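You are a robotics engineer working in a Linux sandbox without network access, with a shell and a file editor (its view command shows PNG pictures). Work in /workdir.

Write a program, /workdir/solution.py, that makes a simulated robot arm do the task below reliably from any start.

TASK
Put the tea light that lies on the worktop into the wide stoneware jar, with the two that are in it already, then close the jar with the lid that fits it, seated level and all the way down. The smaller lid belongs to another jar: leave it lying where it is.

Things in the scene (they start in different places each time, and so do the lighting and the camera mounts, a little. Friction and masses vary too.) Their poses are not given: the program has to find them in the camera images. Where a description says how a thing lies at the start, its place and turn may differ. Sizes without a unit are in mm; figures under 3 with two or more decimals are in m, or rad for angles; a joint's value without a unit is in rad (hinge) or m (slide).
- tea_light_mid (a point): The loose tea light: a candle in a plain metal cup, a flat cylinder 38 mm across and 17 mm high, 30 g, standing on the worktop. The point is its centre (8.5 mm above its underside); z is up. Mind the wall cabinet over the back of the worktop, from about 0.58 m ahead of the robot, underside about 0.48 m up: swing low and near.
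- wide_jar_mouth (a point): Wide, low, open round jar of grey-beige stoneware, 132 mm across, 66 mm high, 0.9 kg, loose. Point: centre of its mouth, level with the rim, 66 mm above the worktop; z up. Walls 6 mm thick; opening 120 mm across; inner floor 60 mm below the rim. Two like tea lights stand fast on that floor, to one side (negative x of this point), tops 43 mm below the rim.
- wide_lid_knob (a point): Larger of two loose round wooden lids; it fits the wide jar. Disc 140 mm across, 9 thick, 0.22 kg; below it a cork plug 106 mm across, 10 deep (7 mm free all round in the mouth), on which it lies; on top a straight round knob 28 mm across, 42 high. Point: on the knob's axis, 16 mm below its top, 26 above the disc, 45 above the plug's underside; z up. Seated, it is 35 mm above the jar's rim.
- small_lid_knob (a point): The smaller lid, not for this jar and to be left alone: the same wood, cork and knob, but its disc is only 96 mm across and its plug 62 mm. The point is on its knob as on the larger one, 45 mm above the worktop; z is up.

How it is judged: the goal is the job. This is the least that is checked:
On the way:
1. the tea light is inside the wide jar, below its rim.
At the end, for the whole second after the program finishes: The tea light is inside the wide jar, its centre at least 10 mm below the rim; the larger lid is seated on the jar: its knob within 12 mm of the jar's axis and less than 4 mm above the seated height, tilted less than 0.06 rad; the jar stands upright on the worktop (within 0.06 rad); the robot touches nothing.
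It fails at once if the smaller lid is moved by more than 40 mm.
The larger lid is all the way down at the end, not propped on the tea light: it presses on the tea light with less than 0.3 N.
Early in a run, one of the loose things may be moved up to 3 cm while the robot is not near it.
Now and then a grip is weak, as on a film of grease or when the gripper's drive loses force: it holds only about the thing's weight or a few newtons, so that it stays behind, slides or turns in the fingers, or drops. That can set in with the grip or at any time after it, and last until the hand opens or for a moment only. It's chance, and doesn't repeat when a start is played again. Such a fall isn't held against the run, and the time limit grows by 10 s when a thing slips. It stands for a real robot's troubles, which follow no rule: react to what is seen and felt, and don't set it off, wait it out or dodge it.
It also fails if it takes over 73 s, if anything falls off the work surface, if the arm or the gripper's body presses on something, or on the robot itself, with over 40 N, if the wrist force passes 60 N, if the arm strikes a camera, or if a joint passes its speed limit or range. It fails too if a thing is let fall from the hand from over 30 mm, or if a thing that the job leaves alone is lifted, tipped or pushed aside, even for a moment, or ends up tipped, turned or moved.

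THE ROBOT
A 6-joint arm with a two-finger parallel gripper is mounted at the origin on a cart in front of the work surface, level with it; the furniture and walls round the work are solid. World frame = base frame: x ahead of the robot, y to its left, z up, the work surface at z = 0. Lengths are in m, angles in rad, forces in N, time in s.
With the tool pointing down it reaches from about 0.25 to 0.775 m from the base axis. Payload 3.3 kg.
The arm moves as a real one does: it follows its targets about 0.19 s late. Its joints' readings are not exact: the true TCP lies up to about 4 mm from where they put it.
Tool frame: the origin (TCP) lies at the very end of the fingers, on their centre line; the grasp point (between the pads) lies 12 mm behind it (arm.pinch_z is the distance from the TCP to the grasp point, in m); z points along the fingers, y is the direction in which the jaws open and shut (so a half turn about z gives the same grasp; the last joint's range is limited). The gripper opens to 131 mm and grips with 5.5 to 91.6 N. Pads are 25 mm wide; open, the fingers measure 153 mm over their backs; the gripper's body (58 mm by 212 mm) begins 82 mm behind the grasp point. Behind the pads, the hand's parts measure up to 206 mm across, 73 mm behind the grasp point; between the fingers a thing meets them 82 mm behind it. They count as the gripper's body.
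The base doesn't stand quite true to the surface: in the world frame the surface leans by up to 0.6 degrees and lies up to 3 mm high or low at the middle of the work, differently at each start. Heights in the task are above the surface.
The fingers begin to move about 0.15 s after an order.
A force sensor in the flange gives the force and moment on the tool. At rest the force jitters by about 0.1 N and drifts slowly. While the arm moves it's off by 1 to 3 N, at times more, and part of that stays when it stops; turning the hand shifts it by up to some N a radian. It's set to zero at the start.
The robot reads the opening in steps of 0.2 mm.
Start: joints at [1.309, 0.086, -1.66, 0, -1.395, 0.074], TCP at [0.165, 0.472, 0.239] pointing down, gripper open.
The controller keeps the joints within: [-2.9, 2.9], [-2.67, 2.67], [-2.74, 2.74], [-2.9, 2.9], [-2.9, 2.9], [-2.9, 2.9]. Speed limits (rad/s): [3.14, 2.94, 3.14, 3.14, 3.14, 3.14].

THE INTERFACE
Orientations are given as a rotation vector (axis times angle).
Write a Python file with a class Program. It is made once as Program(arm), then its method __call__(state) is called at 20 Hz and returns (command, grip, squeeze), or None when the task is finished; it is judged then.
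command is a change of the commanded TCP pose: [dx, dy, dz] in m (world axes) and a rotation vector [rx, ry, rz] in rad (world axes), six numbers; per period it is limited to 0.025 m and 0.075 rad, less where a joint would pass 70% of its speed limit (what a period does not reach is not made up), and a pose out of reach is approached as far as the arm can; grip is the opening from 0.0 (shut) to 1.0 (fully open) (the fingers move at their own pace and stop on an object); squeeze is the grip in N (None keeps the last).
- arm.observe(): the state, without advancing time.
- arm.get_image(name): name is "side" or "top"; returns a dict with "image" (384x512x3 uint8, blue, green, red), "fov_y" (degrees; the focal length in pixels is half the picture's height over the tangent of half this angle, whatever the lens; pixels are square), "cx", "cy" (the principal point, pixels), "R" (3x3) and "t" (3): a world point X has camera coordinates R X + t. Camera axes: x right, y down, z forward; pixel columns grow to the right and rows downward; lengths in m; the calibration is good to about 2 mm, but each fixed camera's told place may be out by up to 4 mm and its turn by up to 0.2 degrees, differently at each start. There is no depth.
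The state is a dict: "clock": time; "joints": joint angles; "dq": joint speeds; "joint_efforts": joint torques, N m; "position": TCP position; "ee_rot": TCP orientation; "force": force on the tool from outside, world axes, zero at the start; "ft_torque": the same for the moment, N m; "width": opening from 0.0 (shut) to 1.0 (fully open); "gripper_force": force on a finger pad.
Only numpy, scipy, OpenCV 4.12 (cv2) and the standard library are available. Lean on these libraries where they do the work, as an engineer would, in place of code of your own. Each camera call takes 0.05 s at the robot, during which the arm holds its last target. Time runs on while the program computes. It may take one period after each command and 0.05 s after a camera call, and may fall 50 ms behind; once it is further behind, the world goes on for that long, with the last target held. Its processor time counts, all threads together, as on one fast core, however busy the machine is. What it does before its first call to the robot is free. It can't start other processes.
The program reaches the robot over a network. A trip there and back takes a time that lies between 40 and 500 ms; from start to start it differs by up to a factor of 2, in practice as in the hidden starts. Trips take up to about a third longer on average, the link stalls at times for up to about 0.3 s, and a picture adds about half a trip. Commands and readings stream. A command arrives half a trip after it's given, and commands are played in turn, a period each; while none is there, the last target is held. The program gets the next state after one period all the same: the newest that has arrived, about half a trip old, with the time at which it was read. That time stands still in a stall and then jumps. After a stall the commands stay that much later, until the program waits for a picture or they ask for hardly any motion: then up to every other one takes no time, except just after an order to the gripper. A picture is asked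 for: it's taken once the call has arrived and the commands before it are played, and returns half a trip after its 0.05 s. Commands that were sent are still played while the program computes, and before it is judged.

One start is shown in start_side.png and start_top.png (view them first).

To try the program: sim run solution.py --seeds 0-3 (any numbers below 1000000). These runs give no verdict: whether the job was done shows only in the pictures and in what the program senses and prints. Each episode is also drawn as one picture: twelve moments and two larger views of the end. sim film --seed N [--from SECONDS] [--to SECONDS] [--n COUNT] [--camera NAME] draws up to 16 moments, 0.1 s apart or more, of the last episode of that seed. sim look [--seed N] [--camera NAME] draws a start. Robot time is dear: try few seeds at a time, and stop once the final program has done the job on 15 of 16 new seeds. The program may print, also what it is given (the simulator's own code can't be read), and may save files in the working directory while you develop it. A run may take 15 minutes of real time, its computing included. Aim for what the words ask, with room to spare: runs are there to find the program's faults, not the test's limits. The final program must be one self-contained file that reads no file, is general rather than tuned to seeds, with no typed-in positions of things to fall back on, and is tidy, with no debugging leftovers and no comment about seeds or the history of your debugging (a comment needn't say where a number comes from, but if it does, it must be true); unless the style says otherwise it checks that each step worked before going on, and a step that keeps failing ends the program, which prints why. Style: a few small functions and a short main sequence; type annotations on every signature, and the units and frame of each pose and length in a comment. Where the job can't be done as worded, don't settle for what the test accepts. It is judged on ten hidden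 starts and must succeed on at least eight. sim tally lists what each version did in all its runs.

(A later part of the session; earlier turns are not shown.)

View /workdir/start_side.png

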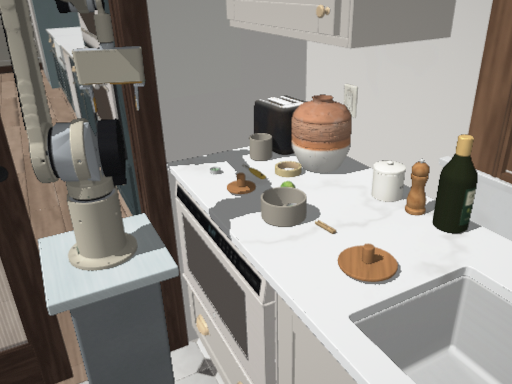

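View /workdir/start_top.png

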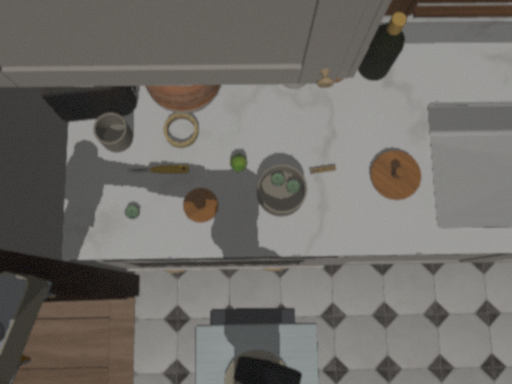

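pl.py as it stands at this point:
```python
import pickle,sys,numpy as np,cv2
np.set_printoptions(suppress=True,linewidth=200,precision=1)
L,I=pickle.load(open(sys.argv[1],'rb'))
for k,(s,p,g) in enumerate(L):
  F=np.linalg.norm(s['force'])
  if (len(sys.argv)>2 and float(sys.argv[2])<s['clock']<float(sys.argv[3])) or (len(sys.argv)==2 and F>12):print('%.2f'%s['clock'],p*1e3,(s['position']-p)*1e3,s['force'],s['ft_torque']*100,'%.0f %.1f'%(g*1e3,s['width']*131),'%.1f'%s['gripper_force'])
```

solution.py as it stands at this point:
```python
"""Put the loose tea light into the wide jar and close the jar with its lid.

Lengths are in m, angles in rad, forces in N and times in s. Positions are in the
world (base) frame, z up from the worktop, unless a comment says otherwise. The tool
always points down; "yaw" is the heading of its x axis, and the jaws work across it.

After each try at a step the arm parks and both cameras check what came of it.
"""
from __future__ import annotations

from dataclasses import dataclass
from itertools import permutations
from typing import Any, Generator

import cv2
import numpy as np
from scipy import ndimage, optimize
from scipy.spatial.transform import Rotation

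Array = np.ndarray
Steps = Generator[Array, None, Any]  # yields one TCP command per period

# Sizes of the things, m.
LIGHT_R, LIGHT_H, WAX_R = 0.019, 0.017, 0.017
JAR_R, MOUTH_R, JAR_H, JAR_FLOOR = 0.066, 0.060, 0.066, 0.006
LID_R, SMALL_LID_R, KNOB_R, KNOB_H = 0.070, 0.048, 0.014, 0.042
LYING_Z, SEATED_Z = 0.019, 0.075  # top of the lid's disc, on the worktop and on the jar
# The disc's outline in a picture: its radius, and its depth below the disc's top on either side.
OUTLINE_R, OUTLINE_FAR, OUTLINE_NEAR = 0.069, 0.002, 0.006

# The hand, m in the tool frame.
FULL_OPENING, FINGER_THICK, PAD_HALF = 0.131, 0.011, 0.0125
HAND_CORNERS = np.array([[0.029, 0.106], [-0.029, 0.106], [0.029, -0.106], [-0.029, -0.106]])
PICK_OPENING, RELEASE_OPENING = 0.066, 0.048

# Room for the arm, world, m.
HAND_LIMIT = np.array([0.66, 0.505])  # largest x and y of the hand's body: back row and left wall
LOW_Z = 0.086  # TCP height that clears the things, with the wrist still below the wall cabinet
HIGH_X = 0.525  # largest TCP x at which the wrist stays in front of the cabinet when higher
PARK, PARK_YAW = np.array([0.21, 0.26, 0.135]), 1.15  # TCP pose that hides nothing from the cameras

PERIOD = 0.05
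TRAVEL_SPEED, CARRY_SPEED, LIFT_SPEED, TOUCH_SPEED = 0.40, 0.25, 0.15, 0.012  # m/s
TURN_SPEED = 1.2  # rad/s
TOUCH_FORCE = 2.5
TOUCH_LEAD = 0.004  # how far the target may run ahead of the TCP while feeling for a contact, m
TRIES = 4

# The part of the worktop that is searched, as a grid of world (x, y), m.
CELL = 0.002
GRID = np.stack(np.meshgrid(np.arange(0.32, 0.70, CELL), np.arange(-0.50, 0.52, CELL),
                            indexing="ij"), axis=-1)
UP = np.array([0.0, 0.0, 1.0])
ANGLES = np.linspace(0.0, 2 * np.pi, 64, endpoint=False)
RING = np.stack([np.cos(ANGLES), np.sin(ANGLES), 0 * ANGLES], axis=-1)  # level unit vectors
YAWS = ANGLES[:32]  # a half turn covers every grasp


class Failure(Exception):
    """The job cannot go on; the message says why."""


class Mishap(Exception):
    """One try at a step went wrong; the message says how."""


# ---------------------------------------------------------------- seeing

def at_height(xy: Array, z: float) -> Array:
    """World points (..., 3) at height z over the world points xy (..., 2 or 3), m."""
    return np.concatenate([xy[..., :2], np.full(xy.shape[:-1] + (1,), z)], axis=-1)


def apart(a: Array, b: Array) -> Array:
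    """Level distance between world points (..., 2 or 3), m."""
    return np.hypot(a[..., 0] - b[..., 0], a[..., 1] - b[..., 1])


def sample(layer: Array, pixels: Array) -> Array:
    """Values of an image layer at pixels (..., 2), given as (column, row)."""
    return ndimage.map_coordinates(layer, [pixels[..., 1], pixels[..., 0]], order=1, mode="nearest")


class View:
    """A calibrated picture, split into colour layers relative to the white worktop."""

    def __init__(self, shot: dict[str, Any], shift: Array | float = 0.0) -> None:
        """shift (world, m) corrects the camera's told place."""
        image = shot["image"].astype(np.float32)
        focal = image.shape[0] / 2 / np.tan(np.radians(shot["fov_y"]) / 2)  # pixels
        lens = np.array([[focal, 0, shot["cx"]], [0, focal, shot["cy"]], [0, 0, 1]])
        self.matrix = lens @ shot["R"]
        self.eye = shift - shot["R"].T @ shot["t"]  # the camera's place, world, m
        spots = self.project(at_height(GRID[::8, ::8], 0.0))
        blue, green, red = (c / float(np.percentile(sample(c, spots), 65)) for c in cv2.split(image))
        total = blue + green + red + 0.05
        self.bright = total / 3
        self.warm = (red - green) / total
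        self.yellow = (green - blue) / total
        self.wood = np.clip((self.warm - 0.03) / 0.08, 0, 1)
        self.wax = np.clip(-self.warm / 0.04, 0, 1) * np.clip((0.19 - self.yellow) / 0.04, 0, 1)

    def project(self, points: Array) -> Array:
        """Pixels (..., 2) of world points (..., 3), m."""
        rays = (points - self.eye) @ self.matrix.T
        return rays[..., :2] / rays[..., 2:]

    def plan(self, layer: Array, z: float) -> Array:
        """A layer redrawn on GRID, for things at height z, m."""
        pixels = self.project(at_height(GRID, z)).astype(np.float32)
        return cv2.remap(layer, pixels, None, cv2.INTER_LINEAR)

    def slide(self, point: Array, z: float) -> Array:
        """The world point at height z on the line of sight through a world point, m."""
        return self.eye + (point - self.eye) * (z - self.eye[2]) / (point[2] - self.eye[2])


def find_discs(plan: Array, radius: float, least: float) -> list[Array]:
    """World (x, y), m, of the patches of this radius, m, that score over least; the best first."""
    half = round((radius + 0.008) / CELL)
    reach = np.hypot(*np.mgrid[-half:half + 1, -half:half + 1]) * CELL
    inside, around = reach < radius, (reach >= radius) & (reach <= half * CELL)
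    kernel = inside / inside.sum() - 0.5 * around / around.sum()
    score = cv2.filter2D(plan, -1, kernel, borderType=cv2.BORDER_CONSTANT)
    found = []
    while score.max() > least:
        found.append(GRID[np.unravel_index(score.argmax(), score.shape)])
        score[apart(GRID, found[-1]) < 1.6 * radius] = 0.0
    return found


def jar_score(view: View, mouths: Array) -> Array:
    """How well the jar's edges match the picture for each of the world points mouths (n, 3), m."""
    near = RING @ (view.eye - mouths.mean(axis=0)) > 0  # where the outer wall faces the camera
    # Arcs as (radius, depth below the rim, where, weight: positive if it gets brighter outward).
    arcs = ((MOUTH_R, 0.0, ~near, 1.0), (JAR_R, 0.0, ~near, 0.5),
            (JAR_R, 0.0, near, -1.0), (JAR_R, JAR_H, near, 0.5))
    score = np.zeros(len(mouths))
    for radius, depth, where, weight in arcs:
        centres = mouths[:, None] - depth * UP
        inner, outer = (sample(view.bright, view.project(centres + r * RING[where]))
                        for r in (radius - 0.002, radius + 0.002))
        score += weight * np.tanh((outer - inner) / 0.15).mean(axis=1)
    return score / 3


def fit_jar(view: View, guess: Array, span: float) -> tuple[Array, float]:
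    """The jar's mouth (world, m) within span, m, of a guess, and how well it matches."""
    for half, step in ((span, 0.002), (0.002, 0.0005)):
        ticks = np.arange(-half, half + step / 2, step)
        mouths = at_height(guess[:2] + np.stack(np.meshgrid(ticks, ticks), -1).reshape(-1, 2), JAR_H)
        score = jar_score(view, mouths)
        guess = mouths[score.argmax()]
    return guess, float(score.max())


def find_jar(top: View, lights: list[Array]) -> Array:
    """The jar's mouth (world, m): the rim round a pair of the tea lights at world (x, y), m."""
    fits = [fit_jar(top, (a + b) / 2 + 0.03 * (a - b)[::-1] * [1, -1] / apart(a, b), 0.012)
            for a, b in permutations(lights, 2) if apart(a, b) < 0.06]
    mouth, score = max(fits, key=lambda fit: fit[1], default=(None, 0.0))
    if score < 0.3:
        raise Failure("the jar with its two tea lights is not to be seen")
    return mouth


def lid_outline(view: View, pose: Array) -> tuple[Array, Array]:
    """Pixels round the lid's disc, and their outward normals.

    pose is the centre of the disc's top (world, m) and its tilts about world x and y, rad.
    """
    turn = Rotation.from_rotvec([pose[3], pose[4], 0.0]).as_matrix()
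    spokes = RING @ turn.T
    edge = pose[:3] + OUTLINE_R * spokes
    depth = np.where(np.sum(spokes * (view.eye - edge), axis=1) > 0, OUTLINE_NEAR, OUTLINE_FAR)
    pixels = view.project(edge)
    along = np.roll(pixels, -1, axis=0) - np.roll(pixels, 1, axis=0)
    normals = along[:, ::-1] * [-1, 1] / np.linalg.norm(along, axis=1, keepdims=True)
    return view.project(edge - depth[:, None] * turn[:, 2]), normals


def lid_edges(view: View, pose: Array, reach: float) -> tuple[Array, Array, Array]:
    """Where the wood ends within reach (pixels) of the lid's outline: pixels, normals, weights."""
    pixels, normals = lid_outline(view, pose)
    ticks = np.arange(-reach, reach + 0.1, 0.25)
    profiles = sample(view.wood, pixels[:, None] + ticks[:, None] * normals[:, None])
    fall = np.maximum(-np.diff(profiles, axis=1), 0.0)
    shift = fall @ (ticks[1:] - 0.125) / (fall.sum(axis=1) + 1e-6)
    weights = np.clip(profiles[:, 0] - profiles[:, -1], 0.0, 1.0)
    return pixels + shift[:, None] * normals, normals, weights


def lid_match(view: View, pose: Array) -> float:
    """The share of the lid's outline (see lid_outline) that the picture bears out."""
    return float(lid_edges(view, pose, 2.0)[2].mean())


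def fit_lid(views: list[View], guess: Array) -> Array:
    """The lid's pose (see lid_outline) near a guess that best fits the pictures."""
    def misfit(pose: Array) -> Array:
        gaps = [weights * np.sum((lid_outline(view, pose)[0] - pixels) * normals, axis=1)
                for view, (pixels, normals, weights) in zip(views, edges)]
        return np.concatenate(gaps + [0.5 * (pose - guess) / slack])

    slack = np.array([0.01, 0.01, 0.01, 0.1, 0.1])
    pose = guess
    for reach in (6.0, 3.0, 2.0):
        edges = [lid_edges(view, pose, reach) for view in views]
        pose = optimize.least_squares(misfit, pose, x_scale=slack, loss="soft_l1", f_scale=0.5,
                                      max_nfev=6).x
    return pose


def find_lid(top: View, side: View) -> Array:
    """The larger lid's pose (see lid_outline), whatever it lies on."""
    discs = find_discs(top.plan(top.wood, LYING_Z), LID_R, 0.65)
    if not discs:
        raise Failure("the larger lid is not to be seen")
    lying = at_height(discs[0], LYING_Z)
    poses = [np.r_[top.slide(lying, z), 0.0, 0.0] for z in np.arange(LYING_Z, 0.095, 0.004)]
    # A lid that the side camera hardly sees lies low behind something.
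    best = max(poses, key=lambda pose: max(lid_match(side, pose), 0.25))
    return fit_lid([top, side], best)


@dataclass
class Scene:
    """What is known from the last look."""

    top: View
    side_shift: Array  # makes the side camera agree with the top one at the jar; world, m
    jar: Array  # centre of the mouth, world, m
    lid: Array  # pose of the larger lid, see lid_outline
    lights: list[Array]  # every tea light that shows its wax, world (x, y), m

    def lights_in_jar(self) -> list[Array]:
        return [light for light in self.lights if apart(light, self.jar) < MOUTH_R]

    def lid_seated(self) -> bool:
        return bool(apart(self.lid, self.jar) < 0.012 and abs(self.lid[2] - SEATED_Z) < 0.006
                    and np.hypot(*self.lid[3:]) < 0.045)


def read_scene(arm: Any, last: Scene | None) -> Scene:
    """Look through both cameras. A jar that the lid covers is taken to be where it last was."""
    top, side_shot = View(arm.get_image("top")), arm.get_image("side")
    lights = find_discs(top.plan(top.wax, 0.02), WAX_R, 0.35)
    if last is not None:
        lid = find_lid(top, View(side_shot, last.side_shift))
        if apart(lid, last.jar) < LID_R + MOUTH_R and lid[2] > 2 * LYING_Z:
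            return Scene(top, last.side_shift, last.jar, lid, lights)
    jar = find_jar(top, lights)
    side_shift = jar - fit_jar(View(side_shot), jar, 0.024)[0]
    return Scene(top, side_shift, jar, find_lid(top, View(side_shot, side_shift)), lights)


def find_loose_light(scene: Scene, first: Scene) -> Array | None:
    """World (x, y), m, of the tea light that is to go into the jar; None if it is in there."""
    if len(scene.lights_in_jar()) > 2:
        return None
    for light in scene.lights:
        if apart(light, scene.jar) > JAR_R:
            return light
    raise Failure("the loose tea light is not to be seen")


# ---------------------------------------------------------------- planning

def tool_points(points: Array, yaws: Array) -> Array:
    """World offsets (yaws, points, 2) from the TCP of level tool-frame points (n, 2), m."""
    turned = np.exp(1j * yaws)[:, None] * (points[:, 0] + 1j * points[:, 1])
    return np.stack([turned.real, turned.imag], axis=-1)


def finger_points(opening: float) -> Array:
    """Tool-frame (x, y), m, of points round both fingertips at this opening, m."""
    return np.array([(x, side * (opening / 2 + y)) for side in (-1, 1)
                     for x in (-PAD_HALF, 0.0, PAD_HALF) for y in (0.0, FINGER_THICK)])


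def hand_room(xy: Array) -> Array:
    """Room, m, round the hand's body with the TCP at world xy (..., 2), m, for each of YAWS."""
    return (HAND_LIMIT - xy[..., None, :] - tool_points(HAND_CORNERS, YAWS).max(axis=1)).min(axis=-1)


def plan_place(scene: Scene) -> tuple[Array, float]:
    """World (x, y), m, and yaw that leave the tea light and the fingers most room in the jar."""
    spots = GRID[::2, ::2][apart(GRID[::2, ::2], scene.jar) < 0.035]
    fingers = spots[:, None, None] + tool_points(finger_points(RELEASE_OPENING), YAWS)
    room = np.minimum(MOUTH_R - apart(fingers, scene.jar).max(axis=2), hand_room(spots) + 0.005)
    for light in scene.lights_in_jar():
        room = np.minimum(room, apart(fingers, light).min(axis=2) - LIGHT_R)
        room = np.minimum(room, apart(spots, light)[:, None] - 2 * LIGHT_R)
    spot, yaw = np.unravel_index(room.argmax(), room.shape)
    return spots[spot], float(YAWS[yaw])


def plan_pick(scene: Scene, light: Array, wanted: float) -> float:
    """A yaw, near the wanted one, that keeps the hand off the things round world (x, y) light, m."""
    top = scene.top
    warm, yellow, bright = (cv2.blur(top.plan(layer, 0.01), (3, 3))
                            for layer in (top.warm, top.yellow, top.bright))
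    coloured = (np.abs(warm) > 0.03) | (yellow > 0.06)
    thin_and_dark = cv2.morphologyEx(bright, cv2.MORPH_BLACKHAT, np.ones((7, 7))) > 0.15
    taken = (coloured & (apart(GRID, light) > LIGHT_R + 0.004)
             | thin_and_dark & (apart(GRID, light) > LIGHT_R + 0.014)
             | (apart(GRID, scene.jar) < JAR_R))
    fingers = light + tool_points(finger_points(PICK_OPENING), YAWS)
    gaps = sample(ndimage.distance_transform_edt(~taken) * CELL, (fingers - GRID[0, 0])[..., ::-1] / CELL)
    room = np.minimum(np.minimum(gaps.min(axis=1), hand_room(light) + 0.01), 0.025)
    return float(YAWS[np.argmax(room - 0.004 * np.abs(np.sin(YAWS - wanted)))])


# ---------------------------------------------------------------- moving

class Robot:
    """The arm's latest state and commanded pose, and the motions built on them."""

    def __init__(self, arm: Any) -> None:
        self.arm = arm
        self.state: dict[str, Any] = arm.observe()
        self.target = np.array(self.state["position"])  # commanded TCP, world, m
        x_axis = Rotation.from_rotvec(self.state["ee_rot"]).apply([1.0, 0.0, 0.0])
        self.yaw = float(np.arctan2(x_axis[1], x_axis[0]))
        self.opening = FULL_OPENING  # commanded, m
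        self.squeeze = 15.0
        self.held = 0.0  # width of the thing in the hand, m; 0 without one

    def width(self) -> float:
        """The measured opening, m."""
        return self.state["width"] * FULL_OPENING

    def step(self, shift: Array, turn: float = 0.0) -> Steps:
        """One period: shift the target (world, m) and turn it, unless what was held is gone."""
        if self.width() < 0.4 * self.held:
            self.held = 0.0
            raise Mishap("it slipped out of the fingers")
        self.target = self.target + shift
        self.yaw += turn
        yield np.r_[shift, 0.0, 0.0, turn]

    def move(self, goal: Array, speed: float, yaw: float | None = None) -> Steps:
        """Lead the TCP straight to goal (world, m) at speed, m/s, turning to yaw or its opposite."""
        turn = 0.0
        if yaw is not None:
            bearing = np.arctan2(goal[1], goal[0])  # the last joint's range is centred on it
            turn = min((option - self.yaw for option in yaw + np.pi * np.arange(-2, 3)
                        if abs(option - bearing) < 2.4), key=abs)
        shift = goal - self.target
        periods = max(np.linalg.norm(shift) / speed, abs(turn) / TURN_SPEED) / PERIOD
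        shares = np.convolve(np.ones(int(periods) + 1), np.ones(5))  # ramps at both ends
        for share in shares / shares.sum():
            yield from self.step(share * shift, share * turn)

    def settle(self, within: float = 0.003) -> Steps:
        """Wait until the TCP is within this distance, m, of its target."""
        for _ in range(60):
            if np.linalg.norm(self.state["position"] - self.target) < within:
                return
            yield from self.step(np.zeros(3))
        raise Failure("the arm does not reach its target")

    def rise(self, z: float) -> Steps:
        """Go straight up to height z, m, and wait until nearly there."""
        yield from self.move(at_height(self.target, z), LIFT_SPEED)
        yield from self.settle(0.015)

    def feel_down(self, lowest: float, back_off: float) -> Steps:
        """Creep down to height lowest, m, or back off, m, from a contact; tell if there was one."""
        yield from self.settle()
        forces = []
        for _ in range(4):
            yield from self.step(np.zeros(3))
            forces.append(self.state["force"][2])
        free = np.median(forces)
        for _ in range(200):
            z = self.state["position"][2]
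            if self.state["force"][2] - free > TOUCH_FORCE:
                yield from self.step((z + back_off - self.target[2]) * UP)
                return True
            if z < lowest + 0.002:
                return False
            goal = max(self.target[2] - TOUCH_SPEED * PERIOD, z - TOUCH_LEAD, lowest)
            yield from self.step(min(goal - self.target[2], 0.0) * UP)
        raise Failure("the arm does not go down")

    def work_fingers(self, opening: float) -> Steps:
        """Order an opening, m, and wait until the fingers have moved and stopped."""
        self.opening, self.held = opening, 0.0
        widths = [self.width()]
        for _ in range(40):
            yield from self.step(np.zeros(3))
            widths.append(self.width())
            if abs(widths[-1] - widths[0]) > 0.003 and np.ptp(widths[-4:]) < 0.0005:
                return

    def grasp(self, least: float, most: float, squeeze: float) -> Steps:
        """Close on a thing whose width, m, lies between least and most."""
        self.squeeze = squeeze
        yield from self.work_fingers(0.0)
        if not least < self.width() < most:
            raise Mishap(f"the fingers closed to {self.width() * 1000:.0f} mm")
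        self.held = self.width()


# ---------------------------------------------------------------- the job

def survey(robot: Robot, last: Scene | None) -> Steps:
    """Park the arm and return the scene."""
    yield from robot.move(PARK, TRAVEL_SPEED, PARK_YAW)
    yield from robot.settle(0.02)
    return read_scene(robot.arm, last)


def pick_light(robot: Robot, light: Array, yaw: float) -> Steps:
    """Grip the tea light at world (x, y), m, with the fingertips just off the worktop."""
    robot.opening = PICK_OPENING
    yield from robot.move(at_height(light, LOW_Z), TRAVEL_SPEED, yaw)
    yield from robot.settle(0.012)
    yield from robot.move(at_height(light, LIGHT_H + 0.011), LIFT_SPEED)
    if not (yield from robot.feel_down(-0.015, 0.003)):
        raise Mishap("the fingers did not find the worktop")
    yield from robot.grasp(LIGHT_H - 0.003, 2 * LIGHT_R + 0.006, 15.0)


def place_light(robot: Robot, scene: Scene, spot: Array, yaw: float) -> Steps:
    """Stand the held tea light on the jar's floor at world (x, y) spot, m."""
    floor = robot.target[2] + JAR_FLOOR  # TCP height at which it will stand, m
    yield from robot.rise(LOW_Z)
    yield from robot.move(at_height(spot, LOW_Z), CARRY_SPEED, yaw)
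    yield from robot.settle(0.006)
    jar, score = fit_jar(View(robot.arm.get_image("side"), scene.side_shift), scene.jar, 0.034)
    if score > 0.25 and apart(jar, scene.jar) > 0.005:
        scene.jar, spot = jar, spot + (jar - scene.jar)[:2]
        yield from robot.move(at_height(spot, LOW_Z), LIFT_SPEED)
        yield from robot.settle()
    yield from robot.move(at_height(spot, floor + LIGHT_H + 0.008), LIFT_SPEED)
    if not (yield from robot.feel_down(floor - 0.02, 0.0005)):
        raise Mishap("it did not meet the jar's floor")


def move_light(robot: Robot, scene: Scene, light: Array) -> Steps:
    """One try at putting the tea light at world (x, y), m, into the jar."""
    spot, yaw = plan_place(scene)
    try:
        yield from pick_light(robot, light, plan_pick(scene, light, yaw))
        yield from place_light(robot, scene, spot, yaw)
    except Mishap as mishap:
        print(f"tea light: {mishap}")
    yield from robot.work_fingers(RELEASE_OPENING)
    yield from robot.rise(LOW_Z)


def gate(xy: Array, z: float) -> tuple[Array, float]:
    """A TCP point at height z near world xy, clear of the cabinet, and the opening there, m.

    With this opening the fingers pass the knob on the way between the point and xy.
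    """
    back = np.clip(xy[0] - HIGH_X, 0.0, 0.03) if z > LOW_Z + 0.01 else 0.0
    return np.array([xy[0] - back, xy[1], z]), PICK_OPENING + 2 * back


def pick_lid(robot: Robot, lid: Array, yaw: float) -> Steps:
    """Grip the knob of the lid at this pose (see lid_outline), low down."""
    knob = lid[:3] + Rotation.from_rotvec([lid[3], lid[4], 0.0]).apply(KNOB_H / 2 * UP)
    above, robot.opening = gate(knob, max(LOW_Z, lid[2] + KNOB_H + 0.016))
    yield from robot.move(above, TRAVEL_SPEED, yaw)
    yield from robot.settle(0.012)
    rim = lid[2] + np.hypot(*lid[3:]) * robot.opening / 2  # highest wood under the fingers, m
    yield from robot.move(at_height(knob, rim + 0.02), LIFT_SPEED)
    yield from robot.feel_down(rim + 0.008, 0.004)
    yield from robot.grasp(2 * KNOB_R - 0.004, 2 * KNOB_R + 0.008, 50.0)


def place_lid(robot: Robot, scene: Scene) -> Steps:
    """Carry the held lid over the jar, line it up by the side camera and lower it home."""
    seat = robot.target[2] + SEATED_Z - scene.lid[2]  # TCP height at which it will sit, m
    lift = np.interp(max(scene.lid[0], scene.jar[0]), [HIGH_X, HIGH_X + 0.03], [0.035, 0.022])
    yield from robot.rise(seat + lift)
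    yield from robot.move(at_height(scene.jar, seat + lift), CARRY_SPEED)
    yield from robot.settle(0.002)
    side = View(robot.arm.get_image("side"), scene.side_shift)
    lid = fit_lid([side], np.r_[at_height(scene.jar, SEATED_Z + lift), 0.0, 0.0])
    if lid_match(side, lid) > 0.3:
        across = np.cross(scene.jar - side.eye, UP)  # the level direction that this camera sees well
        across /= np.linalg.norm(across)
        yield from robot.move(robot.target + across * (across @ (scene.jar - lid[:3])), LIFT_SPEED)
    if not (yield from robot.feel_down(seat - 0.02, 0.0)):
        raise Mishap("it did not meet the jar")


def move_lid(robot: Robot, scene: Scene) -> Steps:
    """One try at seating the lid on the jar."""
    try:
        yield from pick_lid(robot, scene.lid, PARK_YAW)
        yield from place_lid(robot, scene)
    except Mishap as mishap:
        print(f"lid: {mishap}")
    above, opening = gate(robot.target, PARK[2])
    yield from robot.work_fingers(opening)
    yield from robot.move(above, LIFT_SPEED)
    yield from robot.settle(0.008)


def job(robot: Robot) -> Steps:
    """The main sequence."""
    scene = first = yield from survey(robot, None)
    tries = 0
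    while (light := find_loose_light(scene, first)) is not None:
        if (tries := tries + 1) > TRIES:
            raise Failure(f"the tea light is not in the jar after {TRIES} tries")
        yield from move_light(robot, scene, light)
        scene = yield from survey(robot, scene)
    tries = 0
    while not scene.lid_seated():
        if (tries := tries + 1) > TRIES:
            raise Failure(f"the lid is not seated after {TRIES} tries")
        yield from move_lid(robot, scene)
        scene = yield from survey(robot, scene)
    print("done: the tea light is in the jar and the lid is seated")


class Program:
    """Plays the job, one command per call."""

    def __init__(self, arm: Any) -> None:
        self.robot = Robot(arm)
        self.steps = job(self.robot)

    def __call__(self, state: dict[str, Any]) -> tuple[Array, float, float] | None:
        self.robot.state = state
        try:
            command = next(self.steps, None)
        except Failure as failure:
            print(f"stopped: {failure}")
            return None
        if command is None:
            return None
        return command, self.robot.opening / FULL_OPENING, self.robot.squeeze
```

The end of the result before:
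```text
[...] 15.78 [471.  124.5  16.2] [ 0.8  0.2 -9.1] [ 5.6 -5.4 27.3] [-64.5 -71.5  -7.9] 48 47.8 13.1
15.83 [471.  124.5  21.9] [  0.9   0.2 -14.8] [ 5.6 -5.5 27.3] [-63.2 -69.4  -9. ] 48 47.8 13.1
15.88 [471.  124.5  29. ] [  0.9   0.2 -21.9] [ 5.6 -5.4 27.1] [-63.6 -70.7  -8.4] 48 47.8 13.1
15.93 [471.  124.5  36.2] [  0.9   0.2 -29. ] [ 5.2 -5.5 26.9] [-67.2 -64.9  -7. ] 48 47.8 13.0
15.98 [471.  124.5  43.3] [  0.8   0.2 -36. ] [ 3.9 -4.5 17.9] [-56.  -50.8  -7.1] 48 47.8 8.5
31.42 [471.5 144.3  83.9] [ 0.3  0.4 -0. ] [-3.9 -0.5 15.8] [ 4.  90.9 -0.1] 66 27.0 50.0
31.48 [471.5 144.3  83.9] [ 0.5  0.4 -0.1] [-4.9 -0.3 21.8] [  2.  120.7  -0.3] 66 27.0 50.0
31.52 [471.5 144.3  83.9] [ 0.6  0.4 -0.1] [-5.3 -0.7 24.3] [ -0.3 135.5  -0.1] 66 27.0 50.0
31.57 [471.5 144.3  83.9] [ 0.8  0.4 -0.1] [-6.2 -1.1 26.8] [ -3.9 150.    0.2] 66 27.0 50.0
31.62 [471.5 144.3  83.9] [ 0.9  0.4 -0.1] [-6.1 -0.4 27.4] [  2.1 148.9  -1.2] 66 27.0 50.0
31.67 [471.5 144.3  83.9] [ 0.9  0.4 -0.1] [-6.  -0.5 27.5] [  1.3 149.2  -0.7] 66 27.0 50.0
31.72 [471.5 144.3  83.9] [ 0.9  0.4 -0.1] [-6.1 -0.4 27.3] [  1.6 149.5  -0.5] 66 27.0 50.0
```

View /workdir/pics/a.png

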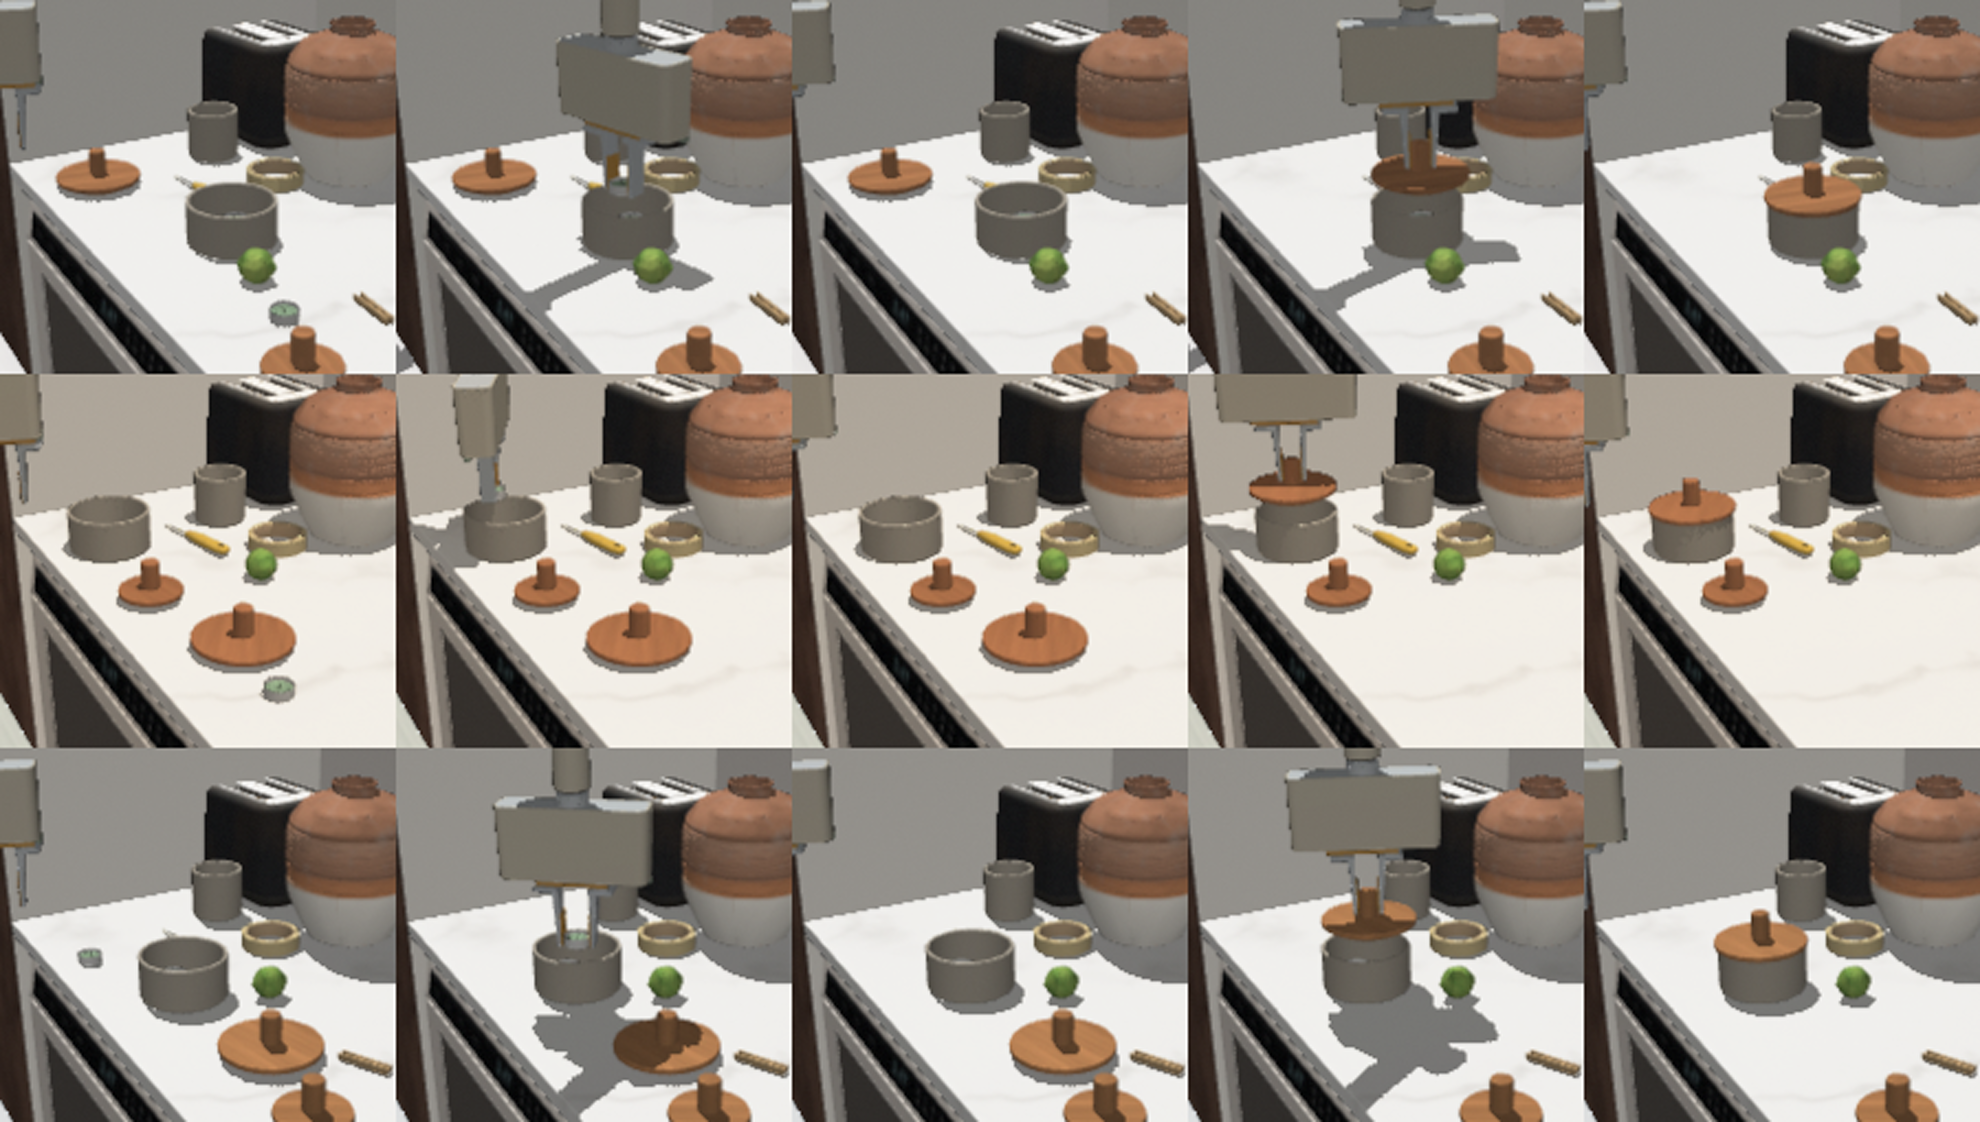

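```bash
cd /workdir; python3 - <<'E'
s=open('solution.py').read()
a=s.index("    def feel_down");b=s.index("    def work_fingers")
s=s[:a]+'''    def feel_down(self, lowest: float, back_off: float) -> Steps:
        """Creep down to height lowest, m, or end back_off, m, above a contact; tell if there was one."""
        yield from self.settle()
        forces = []
        for _ in range(4):
            yield from self.step(np.zeros(3))
            forces.append(self.state["force"][2])
        limit = np.median(forces) + TOUCH_FORCE
        for _ in range(200):
            z = self.state["position"][2]
            if self.state["force"][2] > limit:
                yield from self.unload(z + back_off, limit)
                return True
            if z < lowest + 0.002:
                return False
            goal = max(self.target[2] - TOUCH_SPEED * PERIOD, z - TOUCH_LEAD, lowest)
            yield from self.step(min(goal - self.target[2], 0.0) * UP)
        raise Failure("the arm does not go down")

    def unload(self, z: float, limit: float) -> Steps:
        """Lift off a contact to height z, m; it takes a larger step to get the arm moving."""
        yield from self.step((z + 0.006 - self.target[2]) * UP)
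        for _ in range(20):
            yield from self.step(np.zeros(3))
            if self.state["force"][2] < limit:
                break
        yield from self.move(at_height(self.target, z), LIFT_SPEED)
        yield from self.settle(0.0015)

'''+s[b:]
s=s.replace("TOUCH_LEAD = 0.004 ","TOUCH_LEAD = 0.0035 ").replace("0.15, 0.012  # m/s","0.15, 0.010  # m/s")
s=s.replace("feel_down(floor - 0.02, 0.0005)","feel_down(floor - 0.02, 0.0015)").replace("feel_down(seat - 0.02, 0.0)","feel_down(seat - 0.02, 0.0015)")
s=s.replace("0.069, 0.002, 0.006","0.069, 0.001, 0.007")
s=s.replace('''    jar, score = fit_jar(View(''','''    robot.arm.get_image("top")
    jar, score = fit_jar(View(''')
open('solution.py','w').write(s)
E
cat solution.py devtail.py > dev.py; sim run dev.py --seeds 3-6 | tee o.txt; f=$(grep -o '/workdir/data/r.*' o.txt|head -1); python3 pl.py $f 6.5 9.5
```

```text
seed 3: ran (37.44 s, 0.11 s of it while the program computed)
  peaks (forces smoothed over 0.04 s; joint_speed as a share of its limit): {'wrist_N': 27.26, 'joint_speed': 0.36}
  printed:
    t1.0 jar [433.9  70. ] shift [ 4. 11.] lid [503.8 -91.6  20.6 -21.2  14.2] off [  69.9 -161.7] lights [[396, 74], [420, 36], [412, 190]]
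      t8.0 feel True [411.8 190.    3. ] lowest -15.0 yaw 1.18 w 66.0
      hover jar [0. 1.] 0.43
      t16.4 feel True [447.9  80.1  11. ] lowest -12.3 yaw 0.59 w 36.9
    t19.1 jar [433.7  70.4] shift [ 4.  11.5] lid [503.6 -91.6  20.8 -21.3  14.6] off [  69.9 -162.1] lights [[396, 74], [452, 78], [420, 34]]
      t23.7 feel False [504.  -90.9  31.3] lowest 29.7 yaw 1.15 w 66.0
      hover lid [ 19.4  30.9 -17.2  -3.9 -21.7] match 0.88
      t33.0 feel True [430.2  72.7  88. ] lowest 63.9 yaw 1.15 w 27.0
    t35.7 jar [433.7  70.4] shift [ 4.  11.5] lid [432.1  70.4  74.9 -22.4   0.7] off [-1.7  0. ] lights []
    done: the tea light is in the jar and the lid is seated
    /workdir/data/r217337662.pkl
seed 4: ran (36.98 s, 0.11 s of it while the program computed)
  peaks (forces smoothed over 0.04 s; joint_speed as a share of its limit): {'wrist_N': 24.36, 'joint_speed': 0.37}
  printed:
    t1.0 jar [408.7 180.1] shift [-3. -0.] lid [ 496.4 -132.5   19.8  -15.    19. ] off [  87.7 -312.6] lights [[442, 162], [432, 208], [540, 160]]
      t8.4 feel True [540.  160.2   8. ] lowest -15.0 yaw 0.20 w 66.0
      hover jar [1. 2.] 0.40
      t16.1 feel True [392. 176.  16.] lowest -7.5 yaw 0.20 w 36.9
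    t18.7 jar [409.2 180.1] shift [-2.5 -0. ] lid [ 496.5 -132.5   19.9  -16.1   18.8] off [  87.3 -312.6] lights [[442, 162], [394, 176], [432, 208]]
      t23.2 feel False [ 497.  -132.    30.7] lowest 28.7 yaw 1.15 w 66.0
      hover lid [ 13.4  38.4 -15.8  11.3  -3.4] match 0.87
      t32.7 feel True [411.4 179.9  87.5] lowest 63.8 yaw 1.15 w 27.0
    t35.3 jar [409.2 180.1] shift [-2.5 -0. ] lid [409.1 180.5  76.8  -9.    9. ] off [-0.1  0.3] lights []
    done: the tea light is in the jar and the lid is seated
    /workdir/data/r217337353.pkl
seed 5: ran (42.25 s, 0.11 s of it while the program computed)
  peaks (forces smoothed over 0.04 s; joint_speed as a share of its limit): {'wrist_N': 38.28, 'joint_speed': 0.41}
  printed:
    t0.9 jar [ 532.5 -359. ] shift [-0.5  4. ] lid [472.3 136.6  23.5   0.7   8.3] off [-60.2 495.6] lights [[416, -132], [540, -324], [502, -344]]
      t9.5 feel True [ 415.6 -131.8    3. ] lowest -15.0 yaw -0.98 w 66.0
      hover jar [ 17.5 -13.5] 0.48
      t19.6 feel True [ 561.5 -389.6    9.7] lowest -12.2 yaw -0.98 w 36.9
    t23.4 jar [ 551.  -372.5] shift [0. 4.] lid [472.4 136.5  23.6   0.6   8.3] off [-78.5 509.1] lights [[558, -388], [560, -338], [522, -358]]
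      t27.7 feel False [472.7 136.8  33.4] lowest 31.8 yaw 1.15 w 66.0
      hover lid [ 0.5  4.6 -9.4  5.1  2.6] match 0.84
      t36.8 feel True [ 553.2 -374.3   92.7] lowest 63.3 yaw 1.15 w 27.0
    t40.5 jar [ 551.  -372.5] shift [0. 4.] lid [ 550.5 -373.1   73.2   10.    -9.1] off [-0.4 -0.5] lights []
    done: the tea light is in the jar and the lid is seated
    /workdir/data/r217338517.pkl
seed 6: ran (41.49 s, 0.12 s of it while the program computed)
  peaks (forces smoothed over 0.04 s; joint_speed as a share of its limit): {'wrist_N': 21.72, 'joint_speed': 0.46}
  printed:
    t0.9 jar [ 466.7 -176. ] shift [-4. -8.] lid [444.4  84.6  19.7  -9.6  12.6] off [-22.3 260.6] lights [[466, -138], [430, -168], [514, 376]]
      t8.2 feel True [514.1 376.1   8.5] lowest -15.0 yaw 2.36 w 66.0
      hover jar [0.  0.5] 0.45
      t18.8 feel True [ 479.9 -187.8   15.5] lowest -6.7 yaw -0.79 w 36.9
    t22.4 jar [ 466.3 -176. ] shift [-4.5 -8. ] lid [444.3  84.6  19.7  -8.7  12.1] off [-22.  260.6] lights [[484, -192], [466, -138], [432, -168]]
      t26.6 feel False [444.6  85.   29.9] lowest 28.2 yaw 1.15 w 66.0
      hover lid [11.4 11.9 -8.5 11.  -4.2] match 0.88
      t36.6 feel True [ 464.1 -174.2   86.8] lowest 63.5 yaw 1.15 w 27.0
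    t39.8 jar [ 466.3 -176. ] shift [-4.5 -8. ] lid [ 466.  -177.3   74.6    7.5    1.4] off [-0.3 -1.3] lights [[548, 8]]
    done: the tea light is in the jar and the lid is seated
    /workdir/data/r217340387.pkl
seed 3 drawn, picture: /workdir/pics/film_24_3.png
seed 4 drawn, picture: /workdir/pics/film_24_4.png
seed 5 drawn, picture: /workdir/pics/film_24_5.png
seed 6 drawn, picture: /workdir/pics/film_24_6.png
4 run
6.54 [412.  190.   -0.2] [0.1 0.2 3.5] [-0.2 -0.   0.1] [0.4 0.7 0.1] 66 66.0 0.0
6.59 [412.  190.   -0.7] [0.1 0.2 3.5] [0.2 0.2 0.6] [ 0.3 -1.  -0.1] 66 66.0 0.0
6.63 [412.  190.   -1.1] [0.1 0.2 3.5] [0.5 0.8 0.4] [ 1.3 -0.   1.6] 66 66.0 0.0
6.68 [412.  190.   -1.6] [0.1 0.2 3.5] [-0.4  0.3  0.3] [ 0.8  0.4 -1. ] 66 66.0 0.0
6.73 [412. 190.  -2.] [0.1 0.2 3.5] [0.1 0.2 0.3] [ 1.5 -0.3 -1.1] 66 66.0 0.0
6.79 [412.  190.   -2.5] [0.1 0.2 3.5] [-0.1  0.  -0.2] [ 1.1 -1.7  0.5] 66 66.0 0.0
6.83 [412. 190.  -3.] [0.1 0.2 3.5] [-0.8 -0.2 -0.2] [ 0.1 -0.1 -1. ] 66 66.0 0.0
6.88 [412.  190.   -3.4] [0.1 0.2 3.5] [-0.4 -0.3 -0.6] [-0.   1.2  0.6] 66 66.0 0.0
6.93 [412.  190.   -3.9] [0.1 0.2 3.5] [-0.4 -0.2 -0.3] [-0.9  0.9  1.4] 66 66.0 0.0
6.98 [412.  190.   -4.3] [0.1 0.2 3.5] [-0.3 -0.2 -0.4] [-0.9  0.3  0. ] 66 66.0 0.0
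7.04 [412.  190.    7.7] [ 0.1  0.2 -9. ] [-3.  -1.6  9.5] [-22.7  21.   -5.4] 66 66.0 4.9
7.09 [412.  190.    7.7] [ 0.1  0.2 -9.1] [-5.3  0.2 20.6] [ 4.1 35.7 -2.9] 66 66.0 10.4
7.12 [412.  190.    7.7] [ 0.1  0.2 -9.1] [-6.9 -0.4 21.2] [-13.2  62.6  -7.1] 66 66.0 10.8
7.19 [412.  190.    7.7] [ 0.2  0.2 -9.1] [-8.6 -1.  27.4] [-34.   77.1 -11.5] 66 66.0 13.9
7.24 [412.  190.    7.7] [ 0.2  0.2 -9.1] [-7.6 -1.2 24.3] [-35.8  76.  -11.2] 66 66.0 12.5
7.29 [412.  190.    6.5] [ 0.1  0.2 -7.5] [-0.8 -1.3 -1.1] [-2.4  1.6 -0.4] 66 66.0 0.0
7.32 [412.  190.    5.3] [ 0.   0.1 -5.8] [-0.6 -0.4 -1.1] [ 2.  -1.5 -0.1] 66 66.0 0.0
7.32 [412.  190.    4.1] [ 0.   0.1 -4.6] [-0.6 -0.4 -1.1] [ 2.  -1.5 -0.1] 66 66.0 0.0
7.44 [412.  190.    2.9] [-1.6 -0.8 -0.2] [-0.9 -0.6 -1.3] [-2.4  3.2  0.8] 66 66.0 0.0
7.49 [412.  190.    1.7] [-1.8 -0.9  2.1] [ 0.  -1.  -1.2] [-0.9  1.2  0.2] 66 66.0 0.0
7.54 [412.  190.    1.7] [-1.9 -0.9  2.9] [ 0.4 -0.5 -1. ] [-1.3  0.6 -0. ] 66 66.0 0.0
7.58 [412.  190.    1.7] [-1.7 -0.9  3.3] [ 0.2 -1.2 -1.1] [-3.3  1.1 -1. ] 66 66.0 0.0
7.63 [412.  190.    1.7] [-1.5 -0.7  3.5] [ 0.3 -0.6 -1.3] [-1.8 -0.1 -1. ] 66 66.0 0.0
7.68 [412.  190.    1.7] [-1.2 -0.6  3.7] [ 0.1 -0.3 -0.6] [-0.3 -1.6 -0.5] 66 66.0 0.0
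7.73 [412.  190.    1.7] [-1.1 -0.5  3.7] [ 0.5 -0.7 -0.7] [-1.4 -1.2  0.3] 66 66.0 0.0
7.79 [412.  190.    1.7] [-1.1 -0.5  3.7] [-0.2 -0.8 -0.7] [-3.1  1.8  0.6] 66 66.0 0.0
7.84 [412.  190.    1.7] [-0.6 -0.2  3.3] [-0.  -1.  -0.7] [-1.3  1.3 -0.4] 66 66.0 0.0
7.88 [412.  190.    1.7] [-0.3 -0.   2.9] [ 0.4 -0.7 -0.4] [-2.1 -1.   1.7] 66 66.0 0.0
7.93 [412.  190.    1.7] [-0.1  0.   2.3] [ 0.1 -0.5 -0.3] [ 0.1  0.5 -0.6] 66 66.0 0.0
7.98 [412.  190.    1.7] [-0.1  0.   1.7] [-0.2 -0.4 -0.8] [-1.2  0.9 -0.2] 66 66.0 0.0
8.03 [412.  190.    1.7] [-0.2  0.   1.3] [-0.1 -0.7 -0.5] [-0.6  0.4  0.2] 0 66.0 0.0
8.09 [412.  190.    1.7] [-0.2  0.   1. ] [-0.1 -0.6 -0.5] [-1.6 -0.4 -1. ] 0 66.0 0.0
8.13 [412.  190.    1.7] [-0.2  0.   0.8] [-0.4 -1.  -0.6] [-1.4  1.4 -0.4] 0 66.0 0.0
8.18 [412.  190.    1.7] [-0.1  0.   0.7] [-0.1 -1.1 -0.8] [-0.4  1.8 -1.7] 0 66.0 0.0
8.24 [412.  190.    1.7] [-0.1  0.   0.6] [-0.2 -0.8 -1. ] [-2.2  1.7  0.1] 0 66.0 0.0
8.29 [412.  190.    1.7] [-0.1  0.1  0.5] [-0.2 -0.7 -0.8] [-2.5  1.5 -0.2] 0 66.0 0.0
8.34 [412.  190.    1.7] [-0.1  0.1  0.5] [-0.2 -0.9 -0.8] [-1.4  1.9 -0.6] 0 63.4 0.0
8.38 [412.  190.    1.7] [-0.1  0.1  0.5] [-0.2 -0.9 -0.6] [-0.4  0.9  0.7] 0 56.5 0.0
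8.44 [412.  190.    1.7] [-0.   0.1  0.4] [-0.1 -0.7 -0.8] [-2.4  0.4  0.6] 0 44.3 0.0
8.48 [412.  190.    1.7] [0.1 0.1 0.5] [-0.2 -0.8 -0.9] [-2.3  1.7 -0.2] 0 36.9 15.1
8.53 [412.  190.    1.7] [0.1 0.2 0.5] [-0.1 -0.6 -1.4] [0.1 0.6 0.5] 0 36.9 15.0
8.58 [412.  190.    1.7] [0.1 0.2 0.5] [-0.3 -0.6 -1.5] [-0.4  2.1  0.7] 0 36.9 15.0
8.63 [412.  190.    3.1] [ 0.1  0.2 -0.9] [-0.3 -0.4 -1.8] [-0.8 -0.2  0.3] 0 36.9 15.0
8.68 [412.  190.    5.9] [ 0.2  0.2 -3.7] [-0.3 -0.3 -1.5] [-1.4  1.1  0.3] 0 36.9 15.0
8.73 [412.  190.   10.2] [ 0.1  0.2 -7.9] [-0.4 -0.6 -1.5] [-2.5  0.2 -0. ] 0 36.9 15.0
8.78 [412.  190.   15.8] [  0.1   0.2 -13.5] [-0.3 -0.4 -1.3] [-1.1  2.6  0.7] 0 36.9 15.0
8.83 [412.  190.   22.8] [  0.1   0.2 -20.6] [-0.4 -0.6 -1.2] [-1.1  0.7  0.2] 0 36.9 15.0
8.88 [412.  190.   29.8] [  0.1   0.2 -27.6] [-0.5 -0.7 -1.6] [-2.   2.7  0.2] 0 36.9 15.0
8.94 [412.  190.   36.8] [  0.4   0.3 -34.4] [-0.1 -0.5 -2. ] [-2.2  4.1  0.5] 0 36.9 15.0
8.99 [412.  190.   43.9] [  0.4   0.4 -40.4] [ 1.  -0.5 -2.4] [ 0.2 -3.5  1.6] 0 36.9 15.0
9.03 [412.  190.   50.9] [ -0.2   0.  -45.2] [ 0.5  0.5 -3. ] [-1.1  1.4  1.3] 0 36.9 15.0
9.09 [412.  190.   57.9] [ -0.7  -0.3 -47.1] [ 0.1 -0.3 -2.4] [-3.3  4.2  0. ] 0 36.9 15.0
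9.13 [412.  190.   64.9] [ -0.6  -0.2 -49.2] [-0.2 -0.8 -3. ] [-3.3  2.5 -0.1] 0 36.9 15.0
9.18 [412. 190.  72.] [ -0.1   0.1 -49.4] [ 0.6 -0.5 -1.7] [-2.7  0.6 -0.2] 0 36.9 15.0
9.23 [412.  190.   77.6] [  0.4   0.3 -47.7] [ 0.3  0.1 -1.7] [-0.3  0.9  0.4] 0 36.9 15.0
9.29 [412.  190.   81.8] [  0.8   0.6 -43.4] [-0.8 -0.4 -0.8] [-0.5  2.  -0.3] 0 36.9 15.0
9.33 [412.  190.   84.6] [  1.    0.7 -40.2] [-1.  -1.6 -1.7] [-1.6  1.4 -0.6] 0 36.9 15.0
9.39 [412. 190.  86.] [  1.1   0.7 -33.4] [-0.8 -1.4 -1.7] [-2.3  0.7  0.2] 0 36.9 15.0
9.44 [412. 190.  86.] [  1.2   0.8 -26.5] [-1.1 -0.3 -1.1] [-0.4  1.1  0.9] 0 36.9 15.0
9.49 [412. 190.  86.] [  1.2   0.8 -19.9] [ 0.2 -0.8  0.1] [-0.9  1.7  0.3] 0 36.9 15.0
```

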